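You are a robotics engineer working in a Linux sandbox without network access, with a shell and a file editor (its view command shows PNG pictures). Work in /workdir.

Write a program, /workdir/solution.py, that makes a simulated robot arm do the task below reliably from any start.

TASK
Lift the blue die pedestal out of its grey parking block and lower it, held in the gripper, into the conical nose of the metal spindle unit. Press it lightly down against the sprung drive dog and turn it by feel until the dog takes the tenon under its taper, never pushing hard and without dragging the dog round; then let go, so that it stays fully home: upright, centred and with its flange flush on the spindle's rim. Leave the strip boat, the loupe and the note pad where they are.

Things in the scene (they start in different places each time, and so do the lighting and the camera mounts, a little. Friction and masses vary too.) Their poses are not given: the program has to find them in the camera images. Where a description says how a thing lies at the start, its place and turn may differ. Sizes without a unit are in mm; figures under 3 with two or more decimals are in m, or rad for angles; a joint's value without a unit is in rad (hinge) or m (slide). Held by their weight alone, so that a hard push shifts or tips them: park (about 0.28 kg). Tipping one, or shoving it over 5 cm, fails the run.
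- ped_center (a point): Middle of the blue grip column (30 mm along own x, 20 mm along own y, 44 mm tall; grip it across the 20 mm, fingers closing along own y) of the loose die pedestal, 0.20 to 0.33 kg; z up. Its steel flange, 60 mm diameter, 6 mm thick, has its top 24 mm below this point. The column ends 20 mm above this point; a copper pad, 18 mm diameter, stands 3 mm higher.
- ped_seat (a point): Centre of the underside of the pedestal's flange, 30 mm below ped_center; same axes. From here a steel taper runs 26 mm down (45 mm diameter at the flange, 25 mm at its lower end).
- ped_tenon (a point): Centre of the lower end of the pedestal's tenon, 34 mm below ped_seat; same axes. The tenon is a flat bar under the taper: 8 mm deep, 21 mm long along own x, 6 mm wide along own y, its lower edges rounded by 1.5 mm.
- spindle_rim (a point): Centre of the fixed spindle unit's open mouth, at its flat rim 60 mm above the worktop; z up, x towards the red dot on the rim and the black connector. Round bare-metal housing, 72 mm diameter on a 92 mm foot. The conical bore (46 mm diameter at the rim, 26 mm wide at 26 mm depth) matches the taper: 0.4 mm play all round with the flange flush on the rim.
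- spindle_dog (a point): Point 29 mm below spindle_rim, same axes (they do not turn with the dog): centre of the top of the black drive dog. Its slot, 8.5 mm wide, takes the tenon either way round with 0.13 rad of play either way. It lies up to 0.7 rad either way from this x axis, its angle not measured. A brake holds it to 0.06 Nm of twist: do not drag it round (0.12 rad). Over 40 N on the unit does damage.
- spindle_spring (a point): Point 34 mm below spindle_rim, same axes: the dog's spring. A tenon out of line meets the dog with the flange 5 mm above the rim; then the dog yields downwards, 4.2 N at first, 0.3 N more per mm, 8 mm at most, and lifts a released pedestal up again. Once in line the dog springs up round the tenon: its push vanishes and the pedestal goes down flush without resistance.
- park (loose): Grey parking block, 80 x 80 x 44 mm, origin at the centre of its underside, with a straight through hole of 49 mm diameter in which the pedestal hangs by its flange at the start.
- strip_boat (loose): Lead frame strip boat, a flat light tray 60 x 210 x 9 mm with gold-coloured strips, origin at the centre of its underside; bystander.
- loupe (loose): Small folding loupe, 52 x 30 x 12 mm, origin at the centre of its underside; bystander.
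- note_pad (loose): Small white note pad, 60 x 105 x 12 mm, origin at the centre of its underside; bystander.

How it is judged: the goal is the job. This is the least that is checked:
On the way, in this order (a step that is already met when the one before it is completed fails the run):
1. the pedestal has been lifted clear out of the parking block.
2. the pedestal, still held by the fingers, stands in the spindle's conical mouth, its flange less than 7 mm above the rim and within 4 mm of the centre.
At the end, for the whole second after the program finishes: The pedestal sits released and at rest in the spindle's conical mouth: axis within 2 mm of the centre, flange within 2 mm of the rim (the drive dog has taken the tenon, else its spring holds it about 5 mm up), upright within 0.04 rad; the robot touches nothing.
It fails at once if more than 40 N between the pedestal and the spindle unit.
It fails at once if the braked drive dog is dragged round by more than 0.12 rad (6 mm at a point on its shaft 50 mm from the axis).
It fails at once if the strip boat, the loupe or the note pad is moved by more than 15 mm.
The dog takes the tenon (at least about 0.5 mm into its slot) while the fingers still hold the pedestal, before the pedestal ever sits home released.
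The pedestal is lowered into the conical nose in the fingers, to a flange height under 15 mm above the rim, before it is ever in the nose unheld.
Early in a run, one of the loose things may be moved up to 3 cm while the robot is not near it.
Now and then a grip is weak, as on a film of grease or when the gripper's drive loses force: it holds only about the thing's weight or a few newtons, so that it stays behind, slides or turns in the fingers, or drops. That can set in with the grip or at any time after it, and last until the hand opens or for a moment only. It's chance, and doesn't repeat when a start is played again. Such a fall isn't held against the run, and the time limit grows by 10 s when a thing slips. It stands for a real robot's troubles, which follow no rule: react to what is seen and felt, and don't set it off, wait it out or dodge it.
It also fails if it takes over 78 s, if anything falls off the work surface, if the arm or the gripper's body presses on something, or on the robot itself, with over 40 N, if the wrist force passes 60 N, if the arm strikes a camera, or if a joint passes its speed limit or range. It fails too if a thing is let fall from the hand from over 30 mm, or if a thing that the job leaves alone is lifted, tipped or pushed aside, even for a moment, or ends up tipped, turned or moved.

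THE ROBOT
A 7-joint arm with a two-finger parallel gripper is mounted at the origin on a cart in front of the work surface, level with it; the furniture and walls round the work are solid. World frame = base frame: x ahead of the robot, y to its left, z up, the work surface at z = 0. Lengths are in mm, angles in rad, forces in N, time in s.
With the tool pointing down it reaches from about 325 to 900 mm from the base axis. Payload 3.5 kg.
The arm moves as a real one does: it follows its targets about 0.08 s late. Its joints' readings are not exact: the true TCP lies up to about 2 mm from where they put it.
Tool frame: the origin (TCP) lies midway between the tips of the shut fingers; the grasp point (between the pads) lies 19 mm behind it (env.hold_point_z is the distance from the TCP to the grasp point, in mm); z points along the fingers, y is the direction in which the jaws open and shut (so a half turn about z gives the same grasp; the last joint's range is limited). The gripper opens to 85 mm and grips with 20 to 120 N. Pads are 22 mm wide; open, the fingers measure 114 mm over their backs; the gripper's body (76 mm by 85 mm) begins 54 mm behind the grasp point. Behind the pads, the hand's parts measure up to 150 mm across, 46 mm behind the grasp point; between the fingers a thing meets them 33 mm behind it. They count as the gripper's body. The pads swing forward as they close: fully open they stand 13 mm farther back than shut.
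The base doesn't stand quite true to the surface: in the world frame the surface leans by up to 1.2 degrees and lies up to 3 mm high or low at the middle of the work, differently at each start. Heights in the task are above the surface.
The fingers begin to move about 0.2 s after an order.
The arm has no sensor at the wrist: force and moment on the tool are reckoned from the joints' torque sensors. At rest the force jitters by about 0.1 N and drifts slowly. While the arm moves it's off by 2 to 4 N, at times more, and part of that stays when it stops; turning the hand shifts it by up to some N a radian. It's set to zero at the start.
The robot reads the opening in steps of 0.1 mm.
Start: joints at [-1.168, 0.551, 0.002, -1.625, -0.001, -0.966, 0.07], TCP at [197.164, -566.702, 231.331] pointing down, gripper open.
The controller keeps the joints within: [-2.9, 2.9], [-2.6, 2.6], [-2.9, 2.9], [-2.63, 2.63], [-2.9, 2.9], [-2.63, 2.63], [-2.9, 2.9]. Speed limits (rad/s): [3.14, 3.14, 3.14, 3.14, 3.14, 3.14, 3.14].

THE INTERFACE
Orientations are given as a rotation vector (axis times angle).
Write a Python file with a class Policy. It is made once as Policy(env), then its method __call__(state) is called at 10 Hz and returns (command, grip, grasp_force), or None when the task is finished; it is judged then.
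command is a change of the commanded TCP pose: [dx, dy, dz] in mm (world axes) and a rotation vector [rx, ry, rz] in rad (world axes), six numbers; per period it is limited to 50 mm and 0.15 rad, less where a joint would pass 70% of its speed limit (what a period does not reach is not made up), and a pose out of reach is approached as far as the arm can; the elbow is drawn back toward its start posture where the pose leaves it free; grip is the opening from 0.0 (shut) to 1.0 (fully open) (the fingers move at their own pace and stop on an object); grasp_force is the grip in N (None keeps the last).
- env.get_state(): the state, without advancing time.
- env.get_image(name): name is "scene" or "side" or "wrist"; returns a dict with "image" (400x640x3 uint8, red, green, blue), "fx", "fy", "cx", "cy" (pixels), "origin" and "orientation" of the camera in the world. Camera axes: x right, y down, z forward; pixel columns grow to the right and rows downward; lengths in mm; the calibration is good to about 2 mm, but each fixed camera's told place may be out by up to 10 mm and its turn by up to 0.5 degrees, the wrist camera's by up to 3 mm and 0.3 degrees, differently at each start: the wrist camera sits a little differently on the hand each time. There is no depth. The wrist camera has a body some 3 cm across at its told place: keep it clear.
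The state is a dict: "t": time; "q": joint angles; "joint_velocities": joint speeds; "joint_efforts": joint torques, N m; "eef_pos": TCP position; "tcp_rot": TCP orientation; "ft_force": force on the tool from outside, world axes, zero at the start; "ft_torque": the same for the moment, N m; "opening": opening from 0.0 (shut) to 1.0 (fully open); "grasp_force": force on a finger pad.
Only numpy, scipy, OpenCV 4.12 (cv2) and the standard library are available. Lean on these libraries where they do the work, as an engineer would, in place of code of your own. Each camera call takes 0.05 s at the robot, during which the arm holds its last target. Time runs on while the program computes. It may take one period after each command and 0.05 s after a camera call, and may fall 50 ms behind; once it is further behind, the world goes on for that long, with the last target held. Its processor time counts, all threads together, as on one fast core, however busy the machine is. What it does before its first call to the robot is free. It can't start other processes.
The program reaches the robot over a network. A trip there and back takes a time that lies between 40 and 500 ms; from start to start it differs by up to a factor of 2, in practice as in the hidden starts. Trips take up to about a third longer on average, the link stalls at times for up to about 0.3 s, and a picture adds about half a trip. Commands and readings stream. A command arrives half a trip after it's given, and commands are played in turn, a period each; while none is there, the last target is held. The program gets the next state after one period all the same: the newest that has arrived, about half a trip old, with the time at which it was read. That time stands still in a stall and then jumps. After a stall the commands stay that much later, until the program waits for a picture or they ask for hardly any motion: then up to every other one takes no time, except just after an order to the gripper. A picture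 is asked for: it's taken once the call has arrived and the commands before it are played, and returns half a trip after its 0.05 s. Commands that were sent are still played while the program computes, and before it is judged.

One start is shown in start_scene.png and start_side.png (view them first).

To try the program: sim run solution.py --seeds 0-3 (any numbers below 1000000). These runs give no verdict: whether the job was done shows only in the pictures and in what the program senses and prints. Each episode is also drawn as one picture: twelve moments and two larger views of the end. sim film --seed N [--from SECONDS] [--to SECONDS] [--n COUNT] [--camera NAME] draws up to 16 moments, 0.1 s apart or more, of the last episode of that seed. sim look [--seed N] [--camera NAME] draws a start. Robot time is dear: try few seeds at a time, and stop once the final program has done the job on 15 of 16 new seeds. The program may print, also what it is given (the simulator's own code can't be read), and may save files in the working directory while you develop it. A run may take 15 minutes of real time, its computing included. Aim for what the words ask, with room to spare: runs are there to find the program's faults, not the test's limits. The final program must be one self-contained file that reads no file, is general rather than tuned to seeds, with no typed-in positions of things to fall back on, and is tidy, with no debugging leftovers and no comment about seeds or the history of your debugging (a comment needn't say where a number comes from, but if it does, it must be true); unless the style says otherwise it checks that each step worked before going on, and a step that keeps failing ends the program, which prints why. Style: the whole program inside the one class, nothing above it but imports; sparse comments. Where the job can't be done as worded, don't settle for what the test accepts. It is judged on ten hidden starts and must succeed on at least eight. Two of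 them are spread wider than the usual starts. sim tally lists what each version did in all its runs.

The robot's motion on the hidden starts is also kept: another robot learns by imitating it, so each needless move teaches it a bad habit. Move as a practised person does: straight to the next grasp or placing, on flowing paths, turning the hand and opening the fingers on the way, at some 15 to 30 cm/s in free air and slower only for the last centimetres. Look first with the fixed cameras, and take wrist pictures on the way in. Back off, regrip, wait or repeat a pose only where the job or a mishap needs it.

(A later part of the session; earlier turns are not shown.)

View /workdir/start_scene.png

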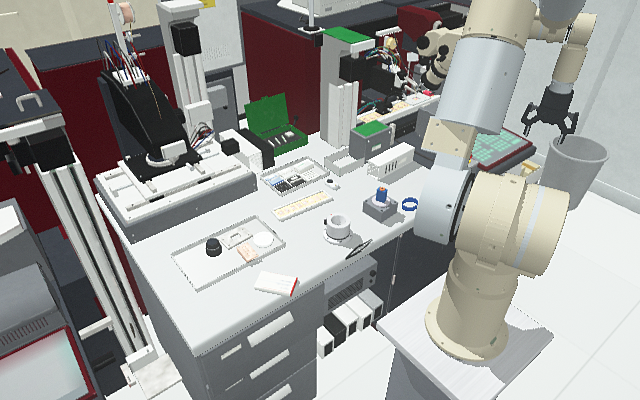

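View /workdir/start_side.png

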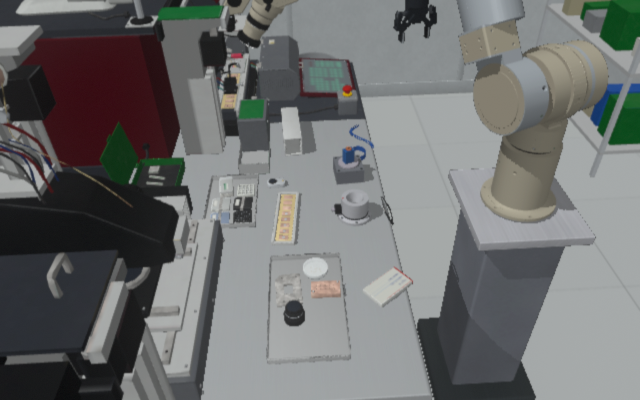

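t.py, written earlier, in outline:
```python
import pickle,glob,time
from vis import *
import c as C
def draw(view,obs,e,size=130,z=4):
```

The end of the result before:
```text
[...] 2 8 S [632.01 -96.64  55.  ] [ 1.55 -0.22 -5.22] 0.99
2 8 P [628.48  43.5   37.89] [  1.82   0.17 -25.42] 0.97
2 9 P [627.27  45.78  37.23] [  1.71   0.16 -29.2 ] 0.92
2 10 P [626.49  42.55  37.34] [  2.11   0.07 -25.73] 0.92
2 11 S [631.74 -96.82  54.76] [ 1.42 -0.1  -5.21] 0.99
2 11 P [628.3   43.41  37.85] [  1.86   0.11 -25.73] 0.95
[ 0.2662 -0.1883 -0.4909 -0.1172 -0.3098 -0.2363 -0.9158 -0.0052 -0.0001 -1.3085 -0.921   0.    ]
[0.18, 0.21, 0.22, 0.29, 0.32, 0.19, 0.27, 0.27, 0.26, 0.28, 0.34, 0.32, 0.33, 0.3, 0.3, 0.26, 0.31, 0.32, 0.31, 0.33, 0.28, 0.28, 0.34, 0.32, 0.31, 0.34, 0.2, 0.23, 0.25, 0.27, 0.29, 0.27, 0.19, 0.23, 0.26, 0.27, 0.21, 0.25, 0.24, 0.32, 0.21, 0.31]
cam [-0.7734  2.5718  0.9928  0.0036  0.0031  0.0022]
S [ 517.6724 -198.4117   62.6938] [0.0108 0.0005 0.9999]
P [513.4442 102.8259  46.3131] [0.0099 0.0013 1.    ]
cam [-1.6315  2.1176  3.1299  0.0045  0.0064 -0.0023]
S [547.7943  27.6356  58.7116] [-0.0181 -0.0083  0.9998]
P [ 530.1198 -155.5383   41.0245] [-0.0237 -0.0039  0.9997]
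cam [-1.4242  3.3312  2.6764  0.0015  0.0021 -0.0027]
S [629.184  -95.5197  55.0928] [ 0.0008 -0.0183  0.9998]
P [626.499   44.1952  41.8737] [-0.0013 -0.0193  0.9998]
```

```bash
cd /workdir; cat > padcal.py <<'E'
from t import *
D=[pickle.load(open(f,'rb')) for f in sorted(glob.glob('d/q*.pkl'))]
g,p=pickle.load(open('ba.pkl','rb'))
def model(a):
    xt,yt,xb,yg,yo,zb,zt,xg=a
    L=[]
    for s in(1,-1):
        L+=[v.line([xt,49*s,zt],[xt,42.5*s,zt],0,-s,6),
            v.line([8,yt*s,zt],[-8,yt*s,zt],0,-s,10),
            v.line([xb,yt*s,-16],[xb,yt*s,-45],0,-s,10),
            v.line([xg,yg*s,-16],[xg,yg*s,-50],0,s,10),
            v.line([xg,yo*s,-28],[xg,yo*s,-50],0,-s,10)]
    return np.vstack(L)
a0=np.array([10,42.5,-11,43.5,49,-50.5,-14,10.5])
views=[]
for k,d in enumerate(D):
    for i in (1,2,3,4,8,9,10):
        c,s=d['pics'][i];w=v.mkview(c);w['T']=w['T']@v.pose(p[k,:3],p[k,3:6]);w['f']=w['f']*(1+g[7])
        views.append((w,v.pose(s['eef_pos'],s['tcp_rot'])))
w,T=views[0]
m=model(a0)
# polarity check
for sg in (1,-1):
    mm=m.copy();mm[:,7]=sg;mm=np.c_[mm,np.arange(len(m))]
    uv=v.project(w,T,m[:,:3]);t=v.project(w,T,m[:,:3]+.1*m[:,3:6])-uv;t/=np.linalg.norm(t,axis=1,keepdims=True);n=np.c_[-t[:,1],t[:,0]]
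dd=map_coordinates(w['planes'][0],(uv+3*n).T[::-1],order=1)-map_coordinates(w['planes'][0],(uv-3*n).T[::-1],order=1)
print(np.c_[dd,m[:,7]][[3,10,20,30,40,49,56,66,76,86]].T)
sg=np.concatenate([np.full(n,np.sign(dd[i])) for n,i in zip([6,10,10,10,10]*2,[3,10,20,30,40,49,56,66,76,86])])
a=a0.copy()
for reach in (4,2,1.5):
    m=model(a);m[:,7]=sg;O=[]
    for w,T in views:
        mm,uv,n=v.edges(w,T,m,reach);idx=[np.where((m==r).all(1))[0][0] for r in mm];O.append((w,T,idx,uv,n))
    def res(a): 
        m=model(a);return np.r_[np.concatenate([((v.project(w,T,m[idx,:3])-uv)*n).sum(1) for w,T,idx,uv,n in O]),(a-a0)*.7]
    r=least_squares(res,a,loss='soft_l1',f_scale=.5);a=r.x;print(a,np.median(abs(r.fun)))
m=model(a);m[:,7]=sg
for w,T in views:
    T2,q=v.fit([w],lambda *_:m,T,[2,2,2,.002,.002,.002],(8,5,3,1.5));X=np.linalg.solve(T,T2);print(X[:3,3],Rot.from_matrix(X[:3,:3]).as_rotvec()*100,round(q,2))
print('pedestal in hand')
for k,d in enumerate(D):
    print(k,[ (s['joint_efforts'][6].round(2).item()) for s,_,_,t in d['log'] if t in('sweep','stop')][-45:])
E
python3 padcal.py
```

```text
[[ 161.64  170.21  154.08  -23.3    24.47 -154.42  -11.37 -153.21   36.68  -22.14]
 [  -1.     -1.     -1.      1.     -1.      1.      1.      1.     -1.      1.  ]]
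[  8.25  43.08 -12.27  44.54  49.61 -50.5   -9.8    9.93] 0.4218408281965773
[  8.22  43.12 -12.32  44.54  49.61 -50.5   -9.56   9.93] 0.3923569407835266
[  8.25  43.14 -12.34  44.54  49.61 -50.5   -9.47   9.93] 0.3712456258848158
[ 0.07  0.37 -0.03] [-0.09 -0.09  0.09] 0.95
[ 0.17 -0.09 -0.03] [-0.18 -0.05 -0.01] 0.95
[ 0.04 -0.17 -0.37] [0.08 0.03 0.01] 0.95
[ 0.1  -0.19  0.35] [-0.03 -0.09  0.03] 0.95
[ 0.52  0.03 -0.13] [-0.07 -0.09  0.05] 0.93
[-0.03  0.07 -0.05] [-0.09 -0.1   0.1 ] 0.93
[ 0.08 -0.04  0.24] [-0.01 -0.06 -0.01] 0.95
[-0.4  0.2 -1.4] [-0.08 -0.07  0.01] 0.89
[-0.23  0.16 -1.56] [-0.06 -0.08 -0.04] 0.89
[-0.5  -0.15 -1.33] [-0.08 -0.09  0.05] 0.89
[-0.48 -0.23 -0.86] [-0.06 -0.06  0.03] 0.89
[-0.44  0.04 -1.2 ] [-0.12 -0.11  0.04] 0.88
[-0.58 -0.2  -1.54] [-0.08 -0.07  0.02] 0.89
[-0.5  -0.25 -1.06] [-0.1  -0.12  0.05] 0.93
[0.13 0.57 0.05] [-0.12 -0.13  0.15] 0.96
[ 0.39  0.18 -0.19] [-0.06 -0.1   0.1 ] 0.93
[-0.05  0.1   0.07] [-0.08 -0.11  0.13] 0.95
[ 0.   -0.08  0.47] [-0.07 -0.11  0.05] 0.92
[ 0.64 -0.03  0.19] [-0.08 -0.11  0.11] 0.96
[-0.13  0.22 -0.12] [-0.08 -0.11  0.13] 0.96
[-0.03 -0.02  0.57] [-0.1 -0.1  0.1] 0.95
pedestal in hand
0 [-0.17, -0.1, -0.13, -0.11, -0.13, -0.29, -0.16, -0.07, 0.09, -0.12, -0.08, -0.06, -0.1, -0.25, -0.12, -0.09, -0.17, -0.08, 0.07, -0.04, -0.02, -0.11, 0.03, -0.03, -0.14, -0.14, 0.0, 0.03, -0.01, 0.03, 0.07, -0.04, 0.07, 0.06, 0.05, 0.08, 0.11, 0.06, 0.14, -0.04, -0.05, 0.22, 0.14, 0.13, 0.08]
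1 [0.09, 0.13, 0.05, 0.04, 0.02, 0.04, 0.05, -0.22, -0.14, -0.24, -0.24, -0.12, -0.08, -0.16, -0.19, -0.09, -0.07, -0.15, -0.19, -0.11, -0.1, -0.11, -0.09, -0.04, -0.12, -0.14, -0.24, -0.07, -0.14, -0.16, -0.18, -0.13, -0.18, -0.19]
2 [0.26, 0.26, 0.33, 0.4, 0.41, 0.49, 0.46, 0.44, 0.48, 0.87, 0.7, 0.85, 0.46, 0.64, 0.54, 0.74, 0.7, 0.48, 0.6, 0.75, 0.77, 0.72, 0.59, 0.53, 0.89, 0.94, 0.89, 0.65, 0.75, 0.51, 0.74, 0.71, 1.13, 0.84, 0.95, 0.8, 0.94, 0.85, 0.98, 0.76, 0.92, 1.03, 0.86, 0.79, 0.65]
```

```bash
cd /workdir; sed -i 's/xt,yt,xb,yg,yo,zb,zt,xg=a/xt,yt,xb,yg,yo,zb,zt,xg=a;zt=-13/' padcal.py; python3 padcal.py | sed -n 3,26p
cat > solution.py <<'E'
import cv2
import numpy as np
from scipy.ndimage import map_coordinates
from scipy.optimize import least_squares
from scipy.spatial.transform import Rotation


class Policy:
    """Carries the die pedestal into the spindle and turns it by feel until the dog takes it.

    Poses are 4x4 matrices in mm. The pedestal's frame is at its seat, the spindle's at its rim.
    """

    ATTEMPTS = 4
    SPEED, TURN_RATE = 280.0, 1.0
    GRIP_FORCE = 30.0
    JAW_FULL, JAW_CLEAR = 85.0, 50.0
    PARK_HEIGHT, RIM_HEIGHT = 44.0, 60.0
    GRASP_HEIGHT = 14.0  # fingertips above the seat
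    LOOK_HEIGHT = 112.0  # fingertips above the seat while looking
    CARRY_HEIGHT = 59.0  # seat above the rim
    PRESS_HEIGHT = 2.5
    SWEEP = 0.87  # just beyond the dog's range and play, so the sweep starts on top of the dog
    SWEEP_STEP, SWEEP_LEAD = 0.03, 0.13
    COLUMN = np.array([[x, y, z] for x in (-14.5, 14.5) for y in (-9.5, 9.5) for z in (6.8, 49.8)])
    GREY, BLUE = 0, 1

    class Mishap(Exception):
        """A step went wrong in a way that a new grasp may mend."""

    class Failure(Exception):
        """The job cannot go on."""

    def __init__(self, env):
        self.env = env
        self.state = None
        self.target = None
        self.jaw = self.JAW_FULL
        self.holding = False
        self.in_hand = None
        self.spindle = None
        self.spindle_known = False
        self.mount_fix = np.eye(4)
        self.script = self.run()

    def __call__(self, state):
        self.state = state
        try:
            return next(self.script, None)
        except self.Failure as why:
            print(f"Stopped: {why}")
            return None

    # ---- the job

    def run(self):
        pedestal = yield from self.survey()
        for _ in range(self.ATTEMPTS):
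            try:
                yield from self.pick(pedestal)
                yield from self.carry()
                direction = yield from self.line_up()
                if (yield from self.press()):
                    yield from self.turn(direction)
                yield from self.seat()
            except self.Mishap as why:
                print(f"Mishap: {why}")
            pedestal = yield from self.let_go_and_look()
            if self.is_home(pedestal):
                print("The pedestal is home.")
                return
        raise self.Failure(f"the pedestal is not home after {self.ATTEMPTS} attempts")

    def survey(self):
        """Finds both things in the fixed cameras, then looks closely from above the pedestal."""
        self.target = self.tool()
        first = self.picture("wrist")
        self.mount = np.linalg.solve(self.target, first["pose"])
        for _ in range(3):
            fixed = [self.picture(name) for name in ("scene", "side")]
            place, rim = self.spot_pedestal(fixed), self.spot_spindle(fixed, (590, 0), (320, 450))
            if place is not None and rim is not None:
                break
        else:
            raise self.Failure("the fixed cameras do not show the pedestal and the spindle")
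        self.spindle = self.pose(rim)
        towards = (rim - place) * [1, 1, 0]
        place += towards * np.clip(1 - 200 / np.linalg.norm(towards), 0, 0.15)
        yield from self.move(self.hand_over(self.pose(place), self.LOOK_HEIGHT))
        view = self.look()
        self.calibrate([first, view])
        pedestal = self.find_pedestal(view, self.standing(self.PARK_HEIGHT))
        if pedestal is None:
            raise self.Failure("the wrist camera does not show the pedestal in its block")
        # Both stand on the same leaning surface.
        offset = np.linalg.solve(pedestal, [*rim, 1])
        self.spindle = pedestal @ self.pose([*offset[:2], self.RIM_HEIGHT - self.PARK_HEIGHT])
        self.sight_spindle(view)
        return pedestal

    def pick(self, pedestal):
        if pedestal[:2, 0] @ self.target[:2, 0] < 0:
            pedestal = pedestal @ self.pose(turn=[0, 0, np.pi])
        grasp = self.hand_over(pedestal, self.GRASP_HEIGHT)
        self.in_hand = np.linalg.solve(grasp, pedestal)
        self.jaw = self.JAW_CLEAR
        yield from self.move(self.hand_over(pedestal, 90), grasp, speeds=(200, 150), force_limit=15)
        self.jaw = 0.0
        yield from self.wait_for(lambda: self.state["grasp_force"] > 10 or self.opening() < 21, 15)
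        yield self.command(self.target)
        self.holding = True
        self.check_grip()

    def carry(self):
        """Lifts the pedestal and stops just short of the spindle, where its rim is still in view."""
        start = self.target @ self.in_hand
        rise = self.spindle[2, 3] + self.CARRY_HEIGHT - start[2, 3]
        lifted = self.pose([0, 0, rise]) @ self.target
        angle = self.sweep_start(start) if self.spindle_known else self.angle_on_spindle(start)
        stop = self.on_spindle(self.CARRY_HEIGHT, angle)
        back = np.linalg.solve(stop, start[:, 3])[:2]
        back[0] = min(back[0], -0.4 * abs(back[1]) - 1)
        stop = stop @ self.pose([*(50 * back / np.linalg.norm(back)), 0])
        yield from self.move(lifted, stop @ np.linalg.inv(self.in_hand), speeds=(180, self.SPEED))

    def line_up(self):
        """Measures the pedestal and the spindle in one picture; returns the way to turn."""
        view = self.look()
        self.check_grip()
        pedestal = self.sight_held(view)
        self.hide(view, pedestal, np.vstack([self.circle(32, z)[:, :3] for z in (0, 6)]))
        self.hide(view, pedestal, self.COLUMN)
        if not self.sight_spindle(view):
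            raise self.Failure("the wrist camera does not show the spindle's rim and red dot")
        self.angle = self.sweep_start(pedestal)
        return -np.sign(np.sin(2 * self.angle))

    def press(self):
        """Lowers the tenon on to the dog; returns whether the dog's push is felt."""
        yield from self.move(self.hand_at(44), self.hand_at(9), speeds=(200, 110), force_limit=12)
        felt = []
        for height in [*np.linspace(8.3, self.PRESS_HEIGHT, 9), *[self.PRESS_HEIGHT] * 12]:
            yield self.command(self.hand_at(height))
            felt.append((self.height(), self.push()))
            heights, pushes = np.array(felt).T
            free = np.median(pushes[(heights > 5.8) & (heights < 11)]) if (abs(heights - 8.4) < 2.6).any() else pushes[0]
            if pushes[-1] - free > 11:
                raise self.Mishap("the pedestal met something hard before the dog")
            if (heights < self.PRESS_HEIGHT + 1.2).sum() >= 3:
                break
        self.pressing = pushes[-3:].mean()
        self.free = free
        return self.pressing - free > 2.0

    def turn(self, direction):
        """Turns until the dog's push vanishes, never far ahead of the newest reading."""
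        end = self.angle + direction * 2 * self.SWEEP
        level, pushes, read_at = self.pressing, [self.pressing] * 2, None
        for _ in range(150):
            reached = self.angle_on_spindle(self.tool() @ self.in_hand)
            if self.state["t"] != read_at:
                read_at = self.state["t"]
                pushes.append(self.push())
                if level - np.mean(pushes[-3:]) > 2.4 or level - np.mean(pushes[-2:]) > 3.0:
                    return
                level += 0.08 * (pushes[-3] - level)
            if direction * (end - reached) < 0.01:
                break
            room = min(self.SWEEP_LEAD - direction * (self.angle - reached), direction * (end - self.angle))
            self.angle += direction * np.clip(room, 0, self.SWEEP_STEP)
            yield self.command(self.hand_at(self.PRESS_HEIGHT))
        raise self.Mishap("the dog did not take the tenon")

    def seat(self):
        """Lowers the flange until the rim is felt."""
        pushes = []
        for height in [*np.linspace(self.PRESS_HEIGHT, 0.5, 5)[1:], *np.arange(0.3, -5, -0.2)]:
            yield self.command(self.hand_at(height))
            pushes.append(self.push())
            if len(pushes) > 4 and pushes[-1] - np.median(pushes[2:]) > 3.5:
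                return
        raise self.Mishap("the flange did not meet the rim")

    def let_go_and_look(self):
        self.holding = False
        self.jaw = self.JAW_CLEAR
        relaxed = self.tool()
        yield self.command(self.pose([0, 0, 0.4]) @ self.target)
        yield from self.wait_for(lambda: self.opening() > 26, 15)
        yield from self.move(self.pose([0, 0, 85]) @ self.target, speeds=(200,))
        view = self.look()
        pedestal = self.find_pedestal(view, self.standing(self.RIM_HEIGHT + 2))
        if pedestal is None:
            raise self.Failure("the pedestal is out of sight")
        return pedestal

    def is_home(self, pedestal):
        seat = np.linalg.solve(self.spindle, pedestal)
        return np.hypot(*seat[:2, 3]) < 2 and seat[2, 3] < 2.5 and np.hypot(*seat[:2, 2]) < 0.04

    # ---- geometry

    @staticmethod
    def pose(place=(0, 0, 0), turn=(0, 0, 0)):
        pose = np.eye(4)
        pose[:3, :3] = cv2.Rodrigues(np.array(turn, float))[0]
        pose[:3, 3] = place
        return pose

    @staticmethod
    def change(start, goal):
        turn = Rotation.from_matrix(goal[:3, :3] @ start[:3, :3].T).as_rotvec()
        return np.r_[goal[:3, 3] - start[:3, 3], turn]

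    def hand_over(self, pedestal, height):
        return pedestal @ self.pose([0, 0, height], [np.pi, 0, 0])

    def on_spindle(self, height, angle):
        return self.spindle @ self.pose([0, 0, height], [0, 0, angle])

    def hand_at(self, height):
        return self.on_spindle(height, self.angle) @ np.linalg.inv(self.in_hand)

    def angle_on_spindle(self, pedestal):
        x, y, _ = self.spindle[:3, :3].T @ pedestal[:3, 0]
        return np.arctan2(y, x)

    def sweep_start(self, pedestal):
        """The nearest end of the sweep; the tenon fits either way round."""
        ends = np.array([-1, 1, -1, 1]) * self.SWEEP + [0, 0, np.pi, -np.pi]
        heading = self.angle_on_spindle(pedestal)
        ahead = self.angle_on_spindle(np.eye(4))
        cost = np.cos(ends - heading) + 2 * np.cos(ends - np.sign(np.sin(2 * ends)) * self.SWEEP - ahead)
        return ends[cost.argmax()]

    # ---- senses and motion

    def tool(self):
        return self.pose(self.state["eef_pos"], self.state["tcp_rot"])

    def opening(self):
        return self.state["opening"] * self.JAW_FULL

    def push(self):
        return self.state["ft_force"][2]

    def height(self):
        return np.linalg.solve(self.spindle, self.tool() @ self.in_hand)[2, 3]

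    def check_grip(self):
        if self.holding and self.opening() < 18.5:
            raise self.Mishap("the pedestal is not between the fingers")

    def command(self, pose):
        step = self.change(self.target, pose)
        self.target = pose
        return step, self.jaw / self.JAW_FULL, self.GRIP_FORCE

    def wait_for(self, condition, periods):
        for _ in range(periods):
            yield self.command(self.target)
            if condition():
                return
        raise self.Failure("the gripper does not follow its order")

    def move(self, *goals, speeds=None, force_limit=30):
        """Flows through the goals: each leg speeds up while the one before it slows down."""
        start, before = self.target, self.state["ft_force"]
        ramp = np.hanning(8)[1:-1]
        legs, begin = [], 0
        for origin, goal, speed in zip((start, *goals), goals, speeds or [self.SPEED] * len(goals)):
            change = self.change(origin, goal)
            seconds = max(np.linalg.norm(change[:3]) / speed, np.linalg.norm(change[3:]) / self.TURN_RATE)
            periods = int(10 * seconds) + 1
            progress = np.convolve(np.ones(periods), ramp).cumsum()
            legs.append((change, np.r_[np.zeros(begin), progress / progress[-1]]))
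            begin += periods + 1
        for i in range(len(legs[-1][1])):
            pose = start.copy()
            for change, progress in legs:
                part = change * progress[min(i, len(progress) - 1)]
                pose[:3, :3] = self.pose(turn=part[3:])[:3, :3] @ pose[:3, :3]
                pose[:3, 3] += part[:3]
            yield self.command(pose)
            self.check_grip()
            if np.linalg.norm(self.state["ft_force"] - before) > force_limit:
                yield self.command(self.tool())
                raise self.Mishap("the hand met something on its way")

    # ---- pictures

    def picture(self, name):
        shot = self.env.get_image(name)
        rgb = shot["image"].astype(np.float32)
        planes = [rgb.mean(2), rgb[..., 2] - rgb[..., 0]]
        return {
            "pose": self.pose(shot["origin"], shot["orientation"]),
            "focal": np.array([shot["fx"], shot["fy"]]),
            "centre": np.array([shot["cx"], shot["cy"]]),
            "rgb": rgb,
            "planes": np.stack([cv2.GaussianBlur(plane, (0, 0), 0.6) for plane in planes]),
            "clear": np.ones(rgb.shape[:2], np.uint8),
        }

    def look(self):
        """A wrist picture in free air. The arm has settled by then, so its pose is its target."""
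        view = self.picture("wrist")
        self.state = self.env.get_state()
        self.target = self.tool()
        view["tool"] = view["pose"] @ np.linalg.inv(self.mount)
        view["pose"] = view["pose"] @ self.mount_fix
        if self.opening() < 80:
            gap, tip = self.opening() / 2, -13 * (self.opening() / self.JAW_FULL) ** 2
            for side in (-1, 1):
                for xs, ys, zs in (((-12, 12), (gap + 1.5, gap + 14), (-40, 1)),
                                   ((-20, 14), (gap + 1.5, 70), (-70, -38))):
                    box = [[x, side * y, tip + z] for x in xs for y in ys for z in zs]
                    self.hide(view, view["tool"], np.array(box))
        return view

    @staticmethod
    def project(view, pose, points):
        seen = np.linalg.solve(view["pose"], pose)
        points = points @ seen[:3, :3].T + seen[:3, 3]
        return points[..., :2] / points[..., 2:] * view["focal"] + view["centre"]

    @staticmethod
    def at_height(view, pixel, z):
        ray = view["pose"][:3, :3] @ [*((pixel - view["centre"]) / view["focal"]), 1]
        eye = view["pose"][:3, 3]
        return eye + ray * (z - eye[2]) / ray[2]

    def hide(self, view, pose, points):
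        hull = cv2.convexHull(np.rint(self.project(view, pose, points)).astype(np.int32))
        cv2.fillConvexPoly(view["clear"], hull, 0)

    @staticmethod
    def colours(view):
        """Masks of the blue and the copper pixels."""
        red, green, blue = cv2.split(view["rgb"])
        return (blue - red > 8 + 0.35 * blue), (red - blue > 8 + 0.25 * red) & (red > 1.2 * green)

    # ---- coarse search on a 2 mm grid over the surface

    @staticmethod
    def grid(middle, reach):
        axes = [np.arange(m - r, m + r, 2.0) for m, r in zip(middle, reach)]
        return np.dstack(np.meshgrid(*axes, [0.0], indexing="ij"))

    def from_above(self, view, image, grid, z):
        pixels = self.project(view, self.pose([0, 0, z]), grid).astype(np.float32)
        return cv2.remap(image.astype(np.float32), pixels, None, cv2.INTER_LINEAR)

    @staticmethod
    def peak(scores, grid, least):
        """Where the cameras' scores agree, allowing for the errors of their told poses."""
        slack = np.ones((13, 13) if len(scores) > 1 else (1, 1), np.uint8)
        total = np.mean([cv2.dilate(score, slack) for score in scores], 0)
        if total.max() < least:
            return None
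        near = np.linalg.norm(grid - grid.reshape(-1, 3)[total.argmax()], axis=2) < 25
        tops = [np.where(near, score, -1) for score in scores]
        return np.average([grid.reshape(-1, 3)[top.argmax()] for top in tops], 0,
                          [max(top.max(), 1e-3) for top in tops])

    def spot_pedestal(self, views):
        grid, scores = self.grid((590, 0), (320, 450)), []
        for view in views:
            blue = self.colours(view)[0]
            column = np.mean([self.from_above(view, blue, grid, z) for z in (58, 68, 78)], 0)
            pad = np.clip(self.from_above(view, -view["planes"][self.BLUE], grid, 97) / 40, 0, 1)
            scores.append(cv2.blur(column * (0.2 + pad), (3, 3)))
        place = self.peak(scores, grid, 0.35)
        return None if place is None else place + [0, 0, self.PARK_HEIGHT]

    def spot_spindle(self, views, middle, reach):
        """Correlates edge directions with the rim's two circles and the foot's."""
        grid, scores = self.grid(middle, reach), []
        steps = np.arange(-26, 27) * 2.0
        offsets = steps[:, None] + 1j * steps + 1e-9
        for view in views:
            score = 0
            for z, radii in ((self.RIM_HEIGHT, (23, 36)), (5, (46,))):
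                grey = cv2.GaussianBlur(self.from_above(view, view["rgb"].mean(2), grid, z), (0, 0), 0.8)
                slope = cv2.Sobel(grey, -1, 0, 1) + 1j * cv2.Sobel(grey, -1, 1, 0)
                edge = slope ** 2 / (abs(slope) ** 2 + 15 ** 2) * self.from_above(view, view["clear"], grid, z)
                rings = [np.exp(-((abs(offsets) - r) / 1.5) ** 2 / 2) for r in radii]
                kernel = sum(ring / ring.sum() for ring in rings) * (offsets / abs(offsets)) ** 2
                for part in (np.real, np.imag):
                    score = score + cv2.filter2D(part(edge).astype(np.float32), -1, part(kernel),
                                                 borderType=cv2.BORDER_CONSTANT)
            scores.append(score)
        place = self.peak(scores, grid, 0.5)
        return None if place is None else place + [0, 0, self.RIM_HEIGHT]

    # ---- outlines: rows of point, tangent, image plane and sign of the step (0 for either)

    def circle(self, radius, z, plane=GREY, sign=0, count=72):
        angles = np.arange(count) * 2 * np.pi / count
        cos, sin, one = np.cos(angles), np.sin(angles), np.ones(count)
        return np.c_[radius * cos, radius * sin, z * one, -sin, cos, 0 * one, plane * one, sign * one]

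    @staticmethod
    def line(start, end, plane, sign, count=10):
        along = np.subtract(end, start)
        points = start + np.linspace(0.15, 0.85, count)[:, None] * along
        return np.c_[points, np.tile([*along / np.linalg.norm(along), plane, sign], (count, 1))]

    def pad_outline(self, view, pose):
        """The visible edges of the fully open finger pads, in the tool frame."""
        lines = []
        for s in (1, -1):
            lines += [self.line([10.2, 49 * s, -13], [10.2, 42.5 * s, -13], self.GREY, s, 6),
                      self.line([8, 42.6 * s, -13], [-8, 42.6 * s, -13], self.GREY, s),
                      self.line([-11.5, 42.6 * s, -16], [-11.5, 42.6 * s, -45], self.GREY, s),
                      self.line([10, 44.5 * s, -16], [10, 44.5 * s, -50], self.GREY, -s),
                      self.line([10, 49.6 * s, -28], [10, 49.6 * s, -50], self.GREY, s)]
        return np.vstack(lines)

    def rim_outline(self, view, pose):
        return np.vstack([self.circle(23.2, 0), self.circle(35.8, 0, count=90)])

    def pedestal_outline(self, view, pose):
        corners = self.project(view, pose, self.COLUMN).astype(np.float32)
        hull = self.COLUMN[cv2.convexHull(corners, clockwise=True, returnPoints=False).ravel()]
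        lines = [self.line(a, b, self.BLUE, -1) for a, b in zip(hull, np.roll(hull, -1, 0))]
        flange = self.circle(29.5, 6, self.GREY, -1 if pose[2, 2] > 0.9 else 0)
        shade = cv2.convexHull(self.project(view, pose, self.COLUMN * 1.12).astype(np.float32))
        shown = [cv2.pointPolygonTest(shade, p, False) < 0 for p in self.project(view, pose, flange[:, :3]).tolist()]
        return np.vstack([*lines, flange[shown], self.circle(8.9, 52.7, self.BLUE, 1, 30)])

    # ---- fine measurement

    def edges(self, view, pose, outline, reach):
        """Image edges within reach pixels of the outline: points, pixels, normals, number sought."""
        pixels = self.project(view, pose, outline[:, :3])
        clear = map_coordinates(view["clear"], pixels.T[::-1], order=0) > 0
        outline, pixels = outline[clear], pixels[clear]
        along = self.project(view, pose, outline[:, :3] + 0.1 * outline[:, 3:6]) - pixels
        along /= np.linalg.norm(along, axis=1, keepdims=True)
        normals = np.c_[-along[:, 1], along[:, 0]]
        steps = np.arange(-reach - 1, reach + 1.1, 0.5)
        probes = (pixels[:, None, None] + steps[:, None, None] * normals[:, None, None]
                  + np.array([[-1], [0], [1]]) * along[:, None, None])
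        plane = np.broadcast_to(outline[:, 6, None, None], probes.shape[:3])
        profile = map_coordinates(view["planes"], [plane, probes[..., 1], probes[..., 0]],
                                  order=1, mode="nearest").mean(2)
        slope = profile[:, 2:] - profile[:, :-2]
        slope = np.where(outline[:, 7:] == 0, abs(slope), slope * outline[:, 7:])
        left, middle, right = slope[:, :-2], slope[:, 1:-1], slope[:, 2:]
        noise = np.where(outline[:, 6:7] == self.GREY, 1.5, 5.0)
        peaks = (middle >= left) & (middle > right) & (middle > noise)
        score = peaks * np.minimum(middle, 8 * noise) * np.exp(-0.7 * (steps[2:-2] / reach) ** 2)
        shift = steps[2:-2] + 0.25 * (left - right) / np.minimum(left - 2 * middle + right, -1e-6)
        pixels = pixels + np.take_along_axis(shift, score.argmax(1)[:, None], 1) * normals
        found = peaks.any(1)
        return outline[found, :3], pixels[found], normals[found], len(outline)

    def fit(self, views, outline, guess, spread, reaches=(5, 3, 2, 1.5)):
        """Refines a pose on image edges; returns it and the share of the outline that matches."""
        def posed(x):
            return guess @ self.pose(*np.split(x * spread, 2))

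        def errors(x):
            pose = posed(x)
            return np.concatenate([((self.project(view, pose, points) - pixels) * normals).sum(1)
                                   for view, (points, pixels, normals, _) in zip(views, matches)])

        def residuals(x, scale):
            error = errors(x) / scale
            return np.r_[np.sign(error) * np.sqrt(np.log1p(error ** 2)) * scale / 0.4, x]

        x = np.zeros(6)
        for reach in reaches:
            matches = [self.edges(view, posed(x), outline(view, posed(x)), reach) for view in views]
            x = least_squares(residuals, x, method="lm", xtol=1e-3, ftol=1e-3, args=(reach / 4,)).x
        return posed(x), (abs(errors(x)) < 0.8).sum() / max(80, sum(match[3] for match in matches))

    def calibrate(self, views):
        """Corrects the wrist camera's told place on the hand by where the open pads appear."""
        on_hand = [dict(view, pose=self.mount) for view in views]
        shift, match = self.fit(on_hand, self.pad_outline, np.eye(4), [2, 2, 2, 0.002, 0.002, 0.002], (8, 5, 3, 1.5))
        if match < 0.5:
            raise self.Failure("the wrist camera does not show the finger pads")
        self.mount_fix = np.linalg.solve(shift @ self.mount, self.mount)
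        for view in views:
            view["pose"] = view["pose"] @ self.mount_fix

    def standing(self, height):
        return [self.pose([0, 0, height], [0, 0, turn]) for turn in np.arange(0, np.pi, 0.13)]

    def find_pedestal(self, view, postures, spread=(5, 5, 4, 0.015, 0.015, 0.3)):
        """Tries each posture (a turn and a height) on each blue patch, and refines the best."""
        blue, copper = self.colours(view)
        count, labels, boxes, centres = cv2.connectedComponentsWithStats(
            cv2.morphologyEx((blue | copper).astype(np.uint8), cv2.MORPH_CLOSE, np.ones((3, 3))))
        trials = []
        for label in range(1, count):
            left, top, width, height, area = boxes[label]
            patch = (labels == label)[top:top + height, left:left + width]
            if area < 250 or (patch & blue[top:top + height, left:left + width]).sum() < 0.3 * area:
                continue
            for posture in postures:
                guess, middle = posture.copy(), (posture @ [0, 0, 29, 1])[:3]
                guess[:3, 3] += self.at_height(view, centres[label], middle[2]) - middle
                hull = cv2.convexHull(np.rint(self.project(view, guess, self.COLUMN) - [left, top]).astype(np.int32))
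                common = (cv2.fillConvexPoly(np.zeros(patch.shape, np.uint8), hull, 1) & patch).sum()
                trials.append((common / max(area + cv2.contourArea(hull) - common, area), guess))
        best, best_match = None, 0.55
        for _, guess in sorted(trials, key=lambda trial: -trial[0])[:6]:
            pose, match = self.fit([view], self.pedestal_outline, guess, spread)
            if match > best_match:
                best, best_match = pose, match
            if match > 0.85:
                break
        self.match = best_match
        return best

    def sight_held(self, view):
        expected = view["tool"] @ self.in_hand
        pedestal, match = self.fit([view], self.pedestal_outline, expected, [2, 0.5, 3, 0.005, 0.02, 0.01])
        self.match = match
        if match < 0.65:
            raise self.Mishap("the pedestal has shifted in the fingers")
        self.in_hand = np.linalg.solve(view["tool"], pedestal)
        return pedestal

    def sight_spindle(self, view):
        guess = self.spindle.copy()
        if not self.spindle_known:
            place = self.spot_spindle([view], guess[:2, 3], (76, 76))
            if place is None:
                return False
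            guess[:3, 3] = self.at_height(view, self.project(view, np.eye(4), place), guess[2, 3])
        spindle, match = self.fit([view], self.rim_outline, guess, [3, 3, 1.5, 0.003, 0.003, 1e-3])
        self.smatch = match
        if match < 0.5:
            return False
        band = np.vstack([self.circle(radius, 0, count=360)[:, :3] for radius in (31, 32, 33)])
        red, green, blue = cv2.split(view["rgb"])
        redness = map_coordinates(red - 1.6 * np.maximum(green, blue), self.project(view, spindle, band).T[::-1], order=1)
        dot = redness > max(20, 0.4 * redness.max())
        if dot.any():
            spindle = spindle @ self.pose(turn=[0, 0, np.arctan2(*band[dot, :2].mean(0)[::-1])])
        elif not self.spindle_known:
            return False
        self.spindle, self.spindle_known = spindle, True
        return True
E
cat > dev.py <<'E'
import pickle,time,os
import numpy as np
ns={};exec(open('/workdir/solution.py').read(),ns);Base=ns['Policy'];Rotation=ns['Rotation']
np.set_printoptions(precision=2,suppress=True,linewidth=170)
class Env:
    def __init__(s,e): s.e=e;s.pics=[]
    def get_state(s): return s.e.get_state()
    def get_image(s,n):
        c=s.e.get_image(n);s.pics.append((n,c,s.e.get_state()));return c
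def show(T): return '%s %s'%(T[:3,3],Rotation.from_matrix(T[:3,:3]).as_euler('xyz')*100)
class Policy(Base):
    def __init__(s,env):
        s.log=[];s.tag='';s.marks=[];super().__init__(Env(env))
    def __call__(s,st):
        r=super().__call__(st)
        h=a=np.nan
        if s.in_hand is not None: h=s.height();a=s.angle_on_spindle(s.tool()@s.in_hand)
        s.log.append((s.tag,st,s.target,h,a))
        if r is None:
            print(' '.join(s.marks))
            k='%d_%d'%(s.spindle[0,3],s.spindle[1,3]);print('saved',k)
            pickle.dump(dict(log=s.log,pics=s.env.pics,spindle=s.spindle),open(f'/workdir/d/r{k}.pkl','wb'))
        return r
    def fit(s,views,outline,*a):
        T,m=super().fit(views,outline,*a);s.last=m
        return T,m
    def find_pedestal(s,*a,**k):
        T=super().find_pedestal(*a,**k)
        print('ped',None if T is None else (show(T)+' rel '+show(np.linalg.solve(s.spindle,T)) if s.in_hand is not None else show(T)),'%.2f'%s.last);return T
    def sight_spindle(s,v):
        s.last=0;r=super().sight_spindle(v);print('spindle',r,show(s.spindle),'%.2f'%s.last);return r
    def sight_held(s,v):
        h=s.in_hand
        try: return super().sight_held(v)
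        finally: print('held',show(np.linalg.solve(h,s.in_hand)),'%.2f'%s.last)
def wrap(n):
    def f(s,*a):
        s.tag=n;s.marks.append('%s@%.1f'%(n,s.state['t']));k=len(s.log)
        try: return (yield from getattr(Base,n)(s,*a))
        finally:
            L=s.log[k:]
            if n in('press','seat'): print(n,' '.join('%.1f:%.1f'%(l[3],l[1]['ft_force'][2]) for l in L[-15:]))
            if n=='turn' and L: print(n,'%.2f>%.2f'%(L[0][4],s.angle),np.array([l[1]['ft_force'][2] for l in L]).round(1).tolist(),'lat',np.linalg.solve(s.spindle,s.tool()@s.in_hand)[:2,3],s.state['ft_force'][:2])
    setattr(Policy,n,f)
for n in 'survey pick carry line_up press turn seat let_go_and_look'.split():
    if hasattr(Base,n): wrap(n)
E
cat > t3.py <<'E'
import pickle,glob,numpy as np,time
from solution import Policy
np.set_printoptions(precision=2,suppress=True)
class E:
    def get_image(s,n): return s.d[n]
e=E();p=Policy(e)
for f in sorted(glob.glob('d/s*.pkl')):
    e.d=pickle.load(open(f,'rb'));t=time.time();v=[p.picture(n) for n in('scene','side')]
    print(p.spot_pedestal(v),p.spot_spindle(v,(590,0),(320,450)),time.time()-t)
from scipy.spatial.transform import Rotation
for f in sorted(glob.glob('d/q*.pkl')):
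    d=pickle.load(open(f,'rb'));p=Policy(e)
    def at(i): e.d={'wrist':d['pics'][i][0]};e.get_state=lambda:d['pics'][i][1];p.state=e.get_state()
    sh=lambda T:(T[:3,3],Rotation.from_matrix(T[:3,:3]).as_euler('xyz')*100)
    at(0);a=p.picture('wrist');p.mount=np.linalg.solve(p.tool(),a['pose']);at(8);b=p.look();p.calibrate([a,b]);print('fix',*sh(p.mount_fix))
    for i in (8,9,10,13,14,15,19,20,21):
        at(i);v=p.look();t=time.time();T=p.find_pedestal(v,p.standing(44 if i<14 else {14:119,15:119}.get(i,62)));print(i,*sh(T if i not in(13,14,15,19) else np.linalg.solve(v['tool'],T)),round(p.match,2),round(time.time()-t,2))
        if i==8:P=T
    for i in (2,3,4,15):
        at(i);v=p.look();p.spindle=P.copy();p.spindle[:3,3]=d['S'][:3,3]+[8,-8,0];p.spindle_known=False;print('S',i,p.sight_spindle(v),*sh(p.spindle),round(p.smatch,2))
E
python3 t3.py
```

```text
[  9.97  42.39 -11.19  44.54  49.61 -50.5  -14.     9.93] 0.5144513391486583
[ 10.07  42.54 -11.4   44.54  49.61 -50.5  -14.     9.93] 0.43158682789075364
[ 10.17  42.61 -11.51  44.54  49.61 -50.5  -14.     9.93] 0.38967894269863074
[0.15 0.56 2.11] [-0.4   0.02  0.18] 0.8
[0.17 0.11 2.03] [-0.49  0.01  0.23] 0.76
[-0.04  0.07  1.24] [-0.33 -0.04  0.18] 0.83
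[0.18 0.02 2.39] [-0.37  0.01  0.13] 0.84
[0.59 0.23 1.96] [-0.4   0.01  0.16] 0.83
[0.06 0.27 2.05] [-0.41  0.02  0.18] 0.84
[0.13 0.17 2.34] [-0.35  0.03  0.15] 0.85
[-0.37  0.39  0.7 ] [-0.39  0.01  0.17] 0.78
[-0.19  0.37  0.5 ] [-0.39  0.01  0.14] 0.8
[-0.44  0.04  0.75] [-0.39  0.01  0.16] 0.8
[-0.46 -0.03  1.16] [-0.39  0.01  0.18] 0.82
[-0.38  0.21  0.9 ] [-0.41 -0.01  0.16] 0.77
[-0.54 -0.    0.57] [-0.39  0.01  0.17] 0.8
[-0.41 -0.07  1.12] [-0.4   0.01  0.15] 0.83
[0.24 0.73 2.21] [-0.38 -0.01  0.1 ] 0.84
[0.48 0.34 1.99] [-0.33  0.02  0.11] 0.85
[0.05 0.27 2.22] [-0.36 -0.    0.12] 0.83
[0.08 0.09 2.65] [-0.36 -0.01  0.09] 0.89
[0.74 0.14 2.28] [-0.36 -0.01  0.09] 0.85
[-0.02  0.4   2.05] [-0.38  0.01  0.13] 0.85
[0.06 0.15 2.69] [-0.36  0.    0.1 ] 0.84
[494. -76.  44.] [491.5   71.93  60.  ] 0.14942073822021484
[ 525. -157.   44.] [551.    27.99  60.  ] 0.15374040603637695
[504. -58.  44.] [523.07  83.72  60.  ] 0.12454414367675781
[436. 166.  44.] [ 481.09 -106.84   60.  ] 0.13431501388549805
[625.  44.  44.] [633.35 -87.35  60.  ] 0.1428203582763672
[481.52  10.99  44.  ] [ 511.57 -207.89   60.  ] 0.13832998275756836
[ 492.97 -191.95   44.  ] [441.37  -7.1   60.  ] 0.11794233322143555
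[516.24 101.41  44.  ] [ 522.97 -199.86   60.  ] 0.11908650398254395
fix [-0.28  2.96 -1.44] [ 0.01 -0.24 -0.16]
8 [512.52 103.61  46.94] [ -0.05  -1.81 288.74] 0.98 0.01
9 [512.37 102.14  46.5 ] [  0.96  -1.32 288.97] 0.95 0.01
10 [514.05 104.16  47.2 ] [ -0.59  -0.46 289.22] 0.94 0.01
13 [-0.72  0.03 11.25] [-313.78   -0.42 -313.75] 0.91 0.03
14 [-0.75  0.02 11.37] [-313.76   -0.57 -314.12] 0.86 0.05
15 [-0.87 -0.27 11.5 ] [ 313.87   -0.55 -313.29] 0.8 0.08
19 [-0.97  0.02 11.57] [313.34   0.41  -0.32] 0.74 0.08
20 [ 517.2  -198.54   63.25] [-0.8  -0.37  2.35] 0.86 0.02
21 [ 516.95 -197.92   63.33] [   0.27   -1.56 -312.49] 0.71 0.09
S 2 True [ 516.85 -197.87   64.49] [  0.07   1.8  -24.3 ] 0.98
S 3 True [ 516.85 -198.58   64.82] [ -0.02   1.86 -24.65] 0.95
S 4 True [ 518.35 -197.53   64.88] [  0.12   1.62 -24.  ] 0.97
S 15 True [ 517.96 -197.41   64.57] [  0.02   1.77 -24.38] 0.6
fix [-0.41  1.69  2.14] [ 0.07 -0.24 -0.29]
8 [ 530.13 -154.89   41.5 ] [ 1.07 -1.8  12.63] 0.93 0.01
9 [ 529.16 -155.29   40.75] [ 0.3  -1.38 16.61] 0.96 0.01
10 [ 530.96 -154.99   41.36] [ 0.94 -2.92 13.57] 0.94 0.01
13 [-0.91 -0.16 13.54] [ 312.32    2.05 -313.45] 0.87 0.01
14 [-0.82 -0.59 13.37] [ 311.69    2.32 -309.51] 0.71 0.08
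15 [-1.12 -0.51 14.16] [311.85   1.69 313.99] 0.73 0.07
19 [-1.12 -0.18 13.67] [ 312.28    2.34 -313.21] 0.72 0.07
20 [547.23  28.2   58.39] [ -2.43  -1.68 248.83] 0.81 0.07
21 [547.55  28.79  58.16] [ -2.18  -0.24 248.38] 0.7 0.07
S 2 True [546.96  28.35  57.71] [  1.47  -1.46 -13.31] 0.78
S 3 True [546.8   27.46  58.24] [  1.53  -1.35 -14.42] 0.85
S 4 True [548.55  28.69  58.24] [  1.41  -1.51 -12.68] 0.78
S 15 True [548.37  28.71  58.53] [  1.51  -1.51 -12.68] 0.59
fix [-0.77  4.22  0.16] [-0.02 -0.41 -0.36]
8 [625.65  44.94  42.63] [ -2.17  -0.97 289.  ] 0.97 0.01
9 [625.2   43.4   42.01] [ -1.28  -1.03 285.71] 0.92 0.01
10 [627.13  45.73  41.96] [ -2.35  -0.   288.45] 0.94 0.01
13 [-1.1  -0.43 10.93] [ 313.67   -0.08 -312.9 ] 0.86 0.06
14 [-1.22 -0.65 11.71] [ 313.19   -1.42 -313.08] 0.73 0.09
15 [-1.09 -0.32 11.49] [ 313.89   -1.34 -313.56] 0.78 0.09
19 [-1.16 -0.56 11.74] [-313.6     1.52    0.25] 0.79 0.08
20 [628.17 -96.05  60.46] [ -4.12  -3.33 103.98] 0.84 0.06
21 [628.12 -94.42  59.3 ] [-7.61  2.58 92.73] 0.72 0.08
S 2 True [628.46 -94.96  57.09] [ 2.34  0.09 14.69] 0.96
S 3 True [628.24 -95.7   57.21] [ 2.34  0.13 13.94] 0.99
S 4 True [629.87 -94.55  57.32] [ 2.35 -0.   14.52] 0.99
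S 15 True [629.56 -94.55  57.32] [ 2.32  0.06 15.08] 0.7
```

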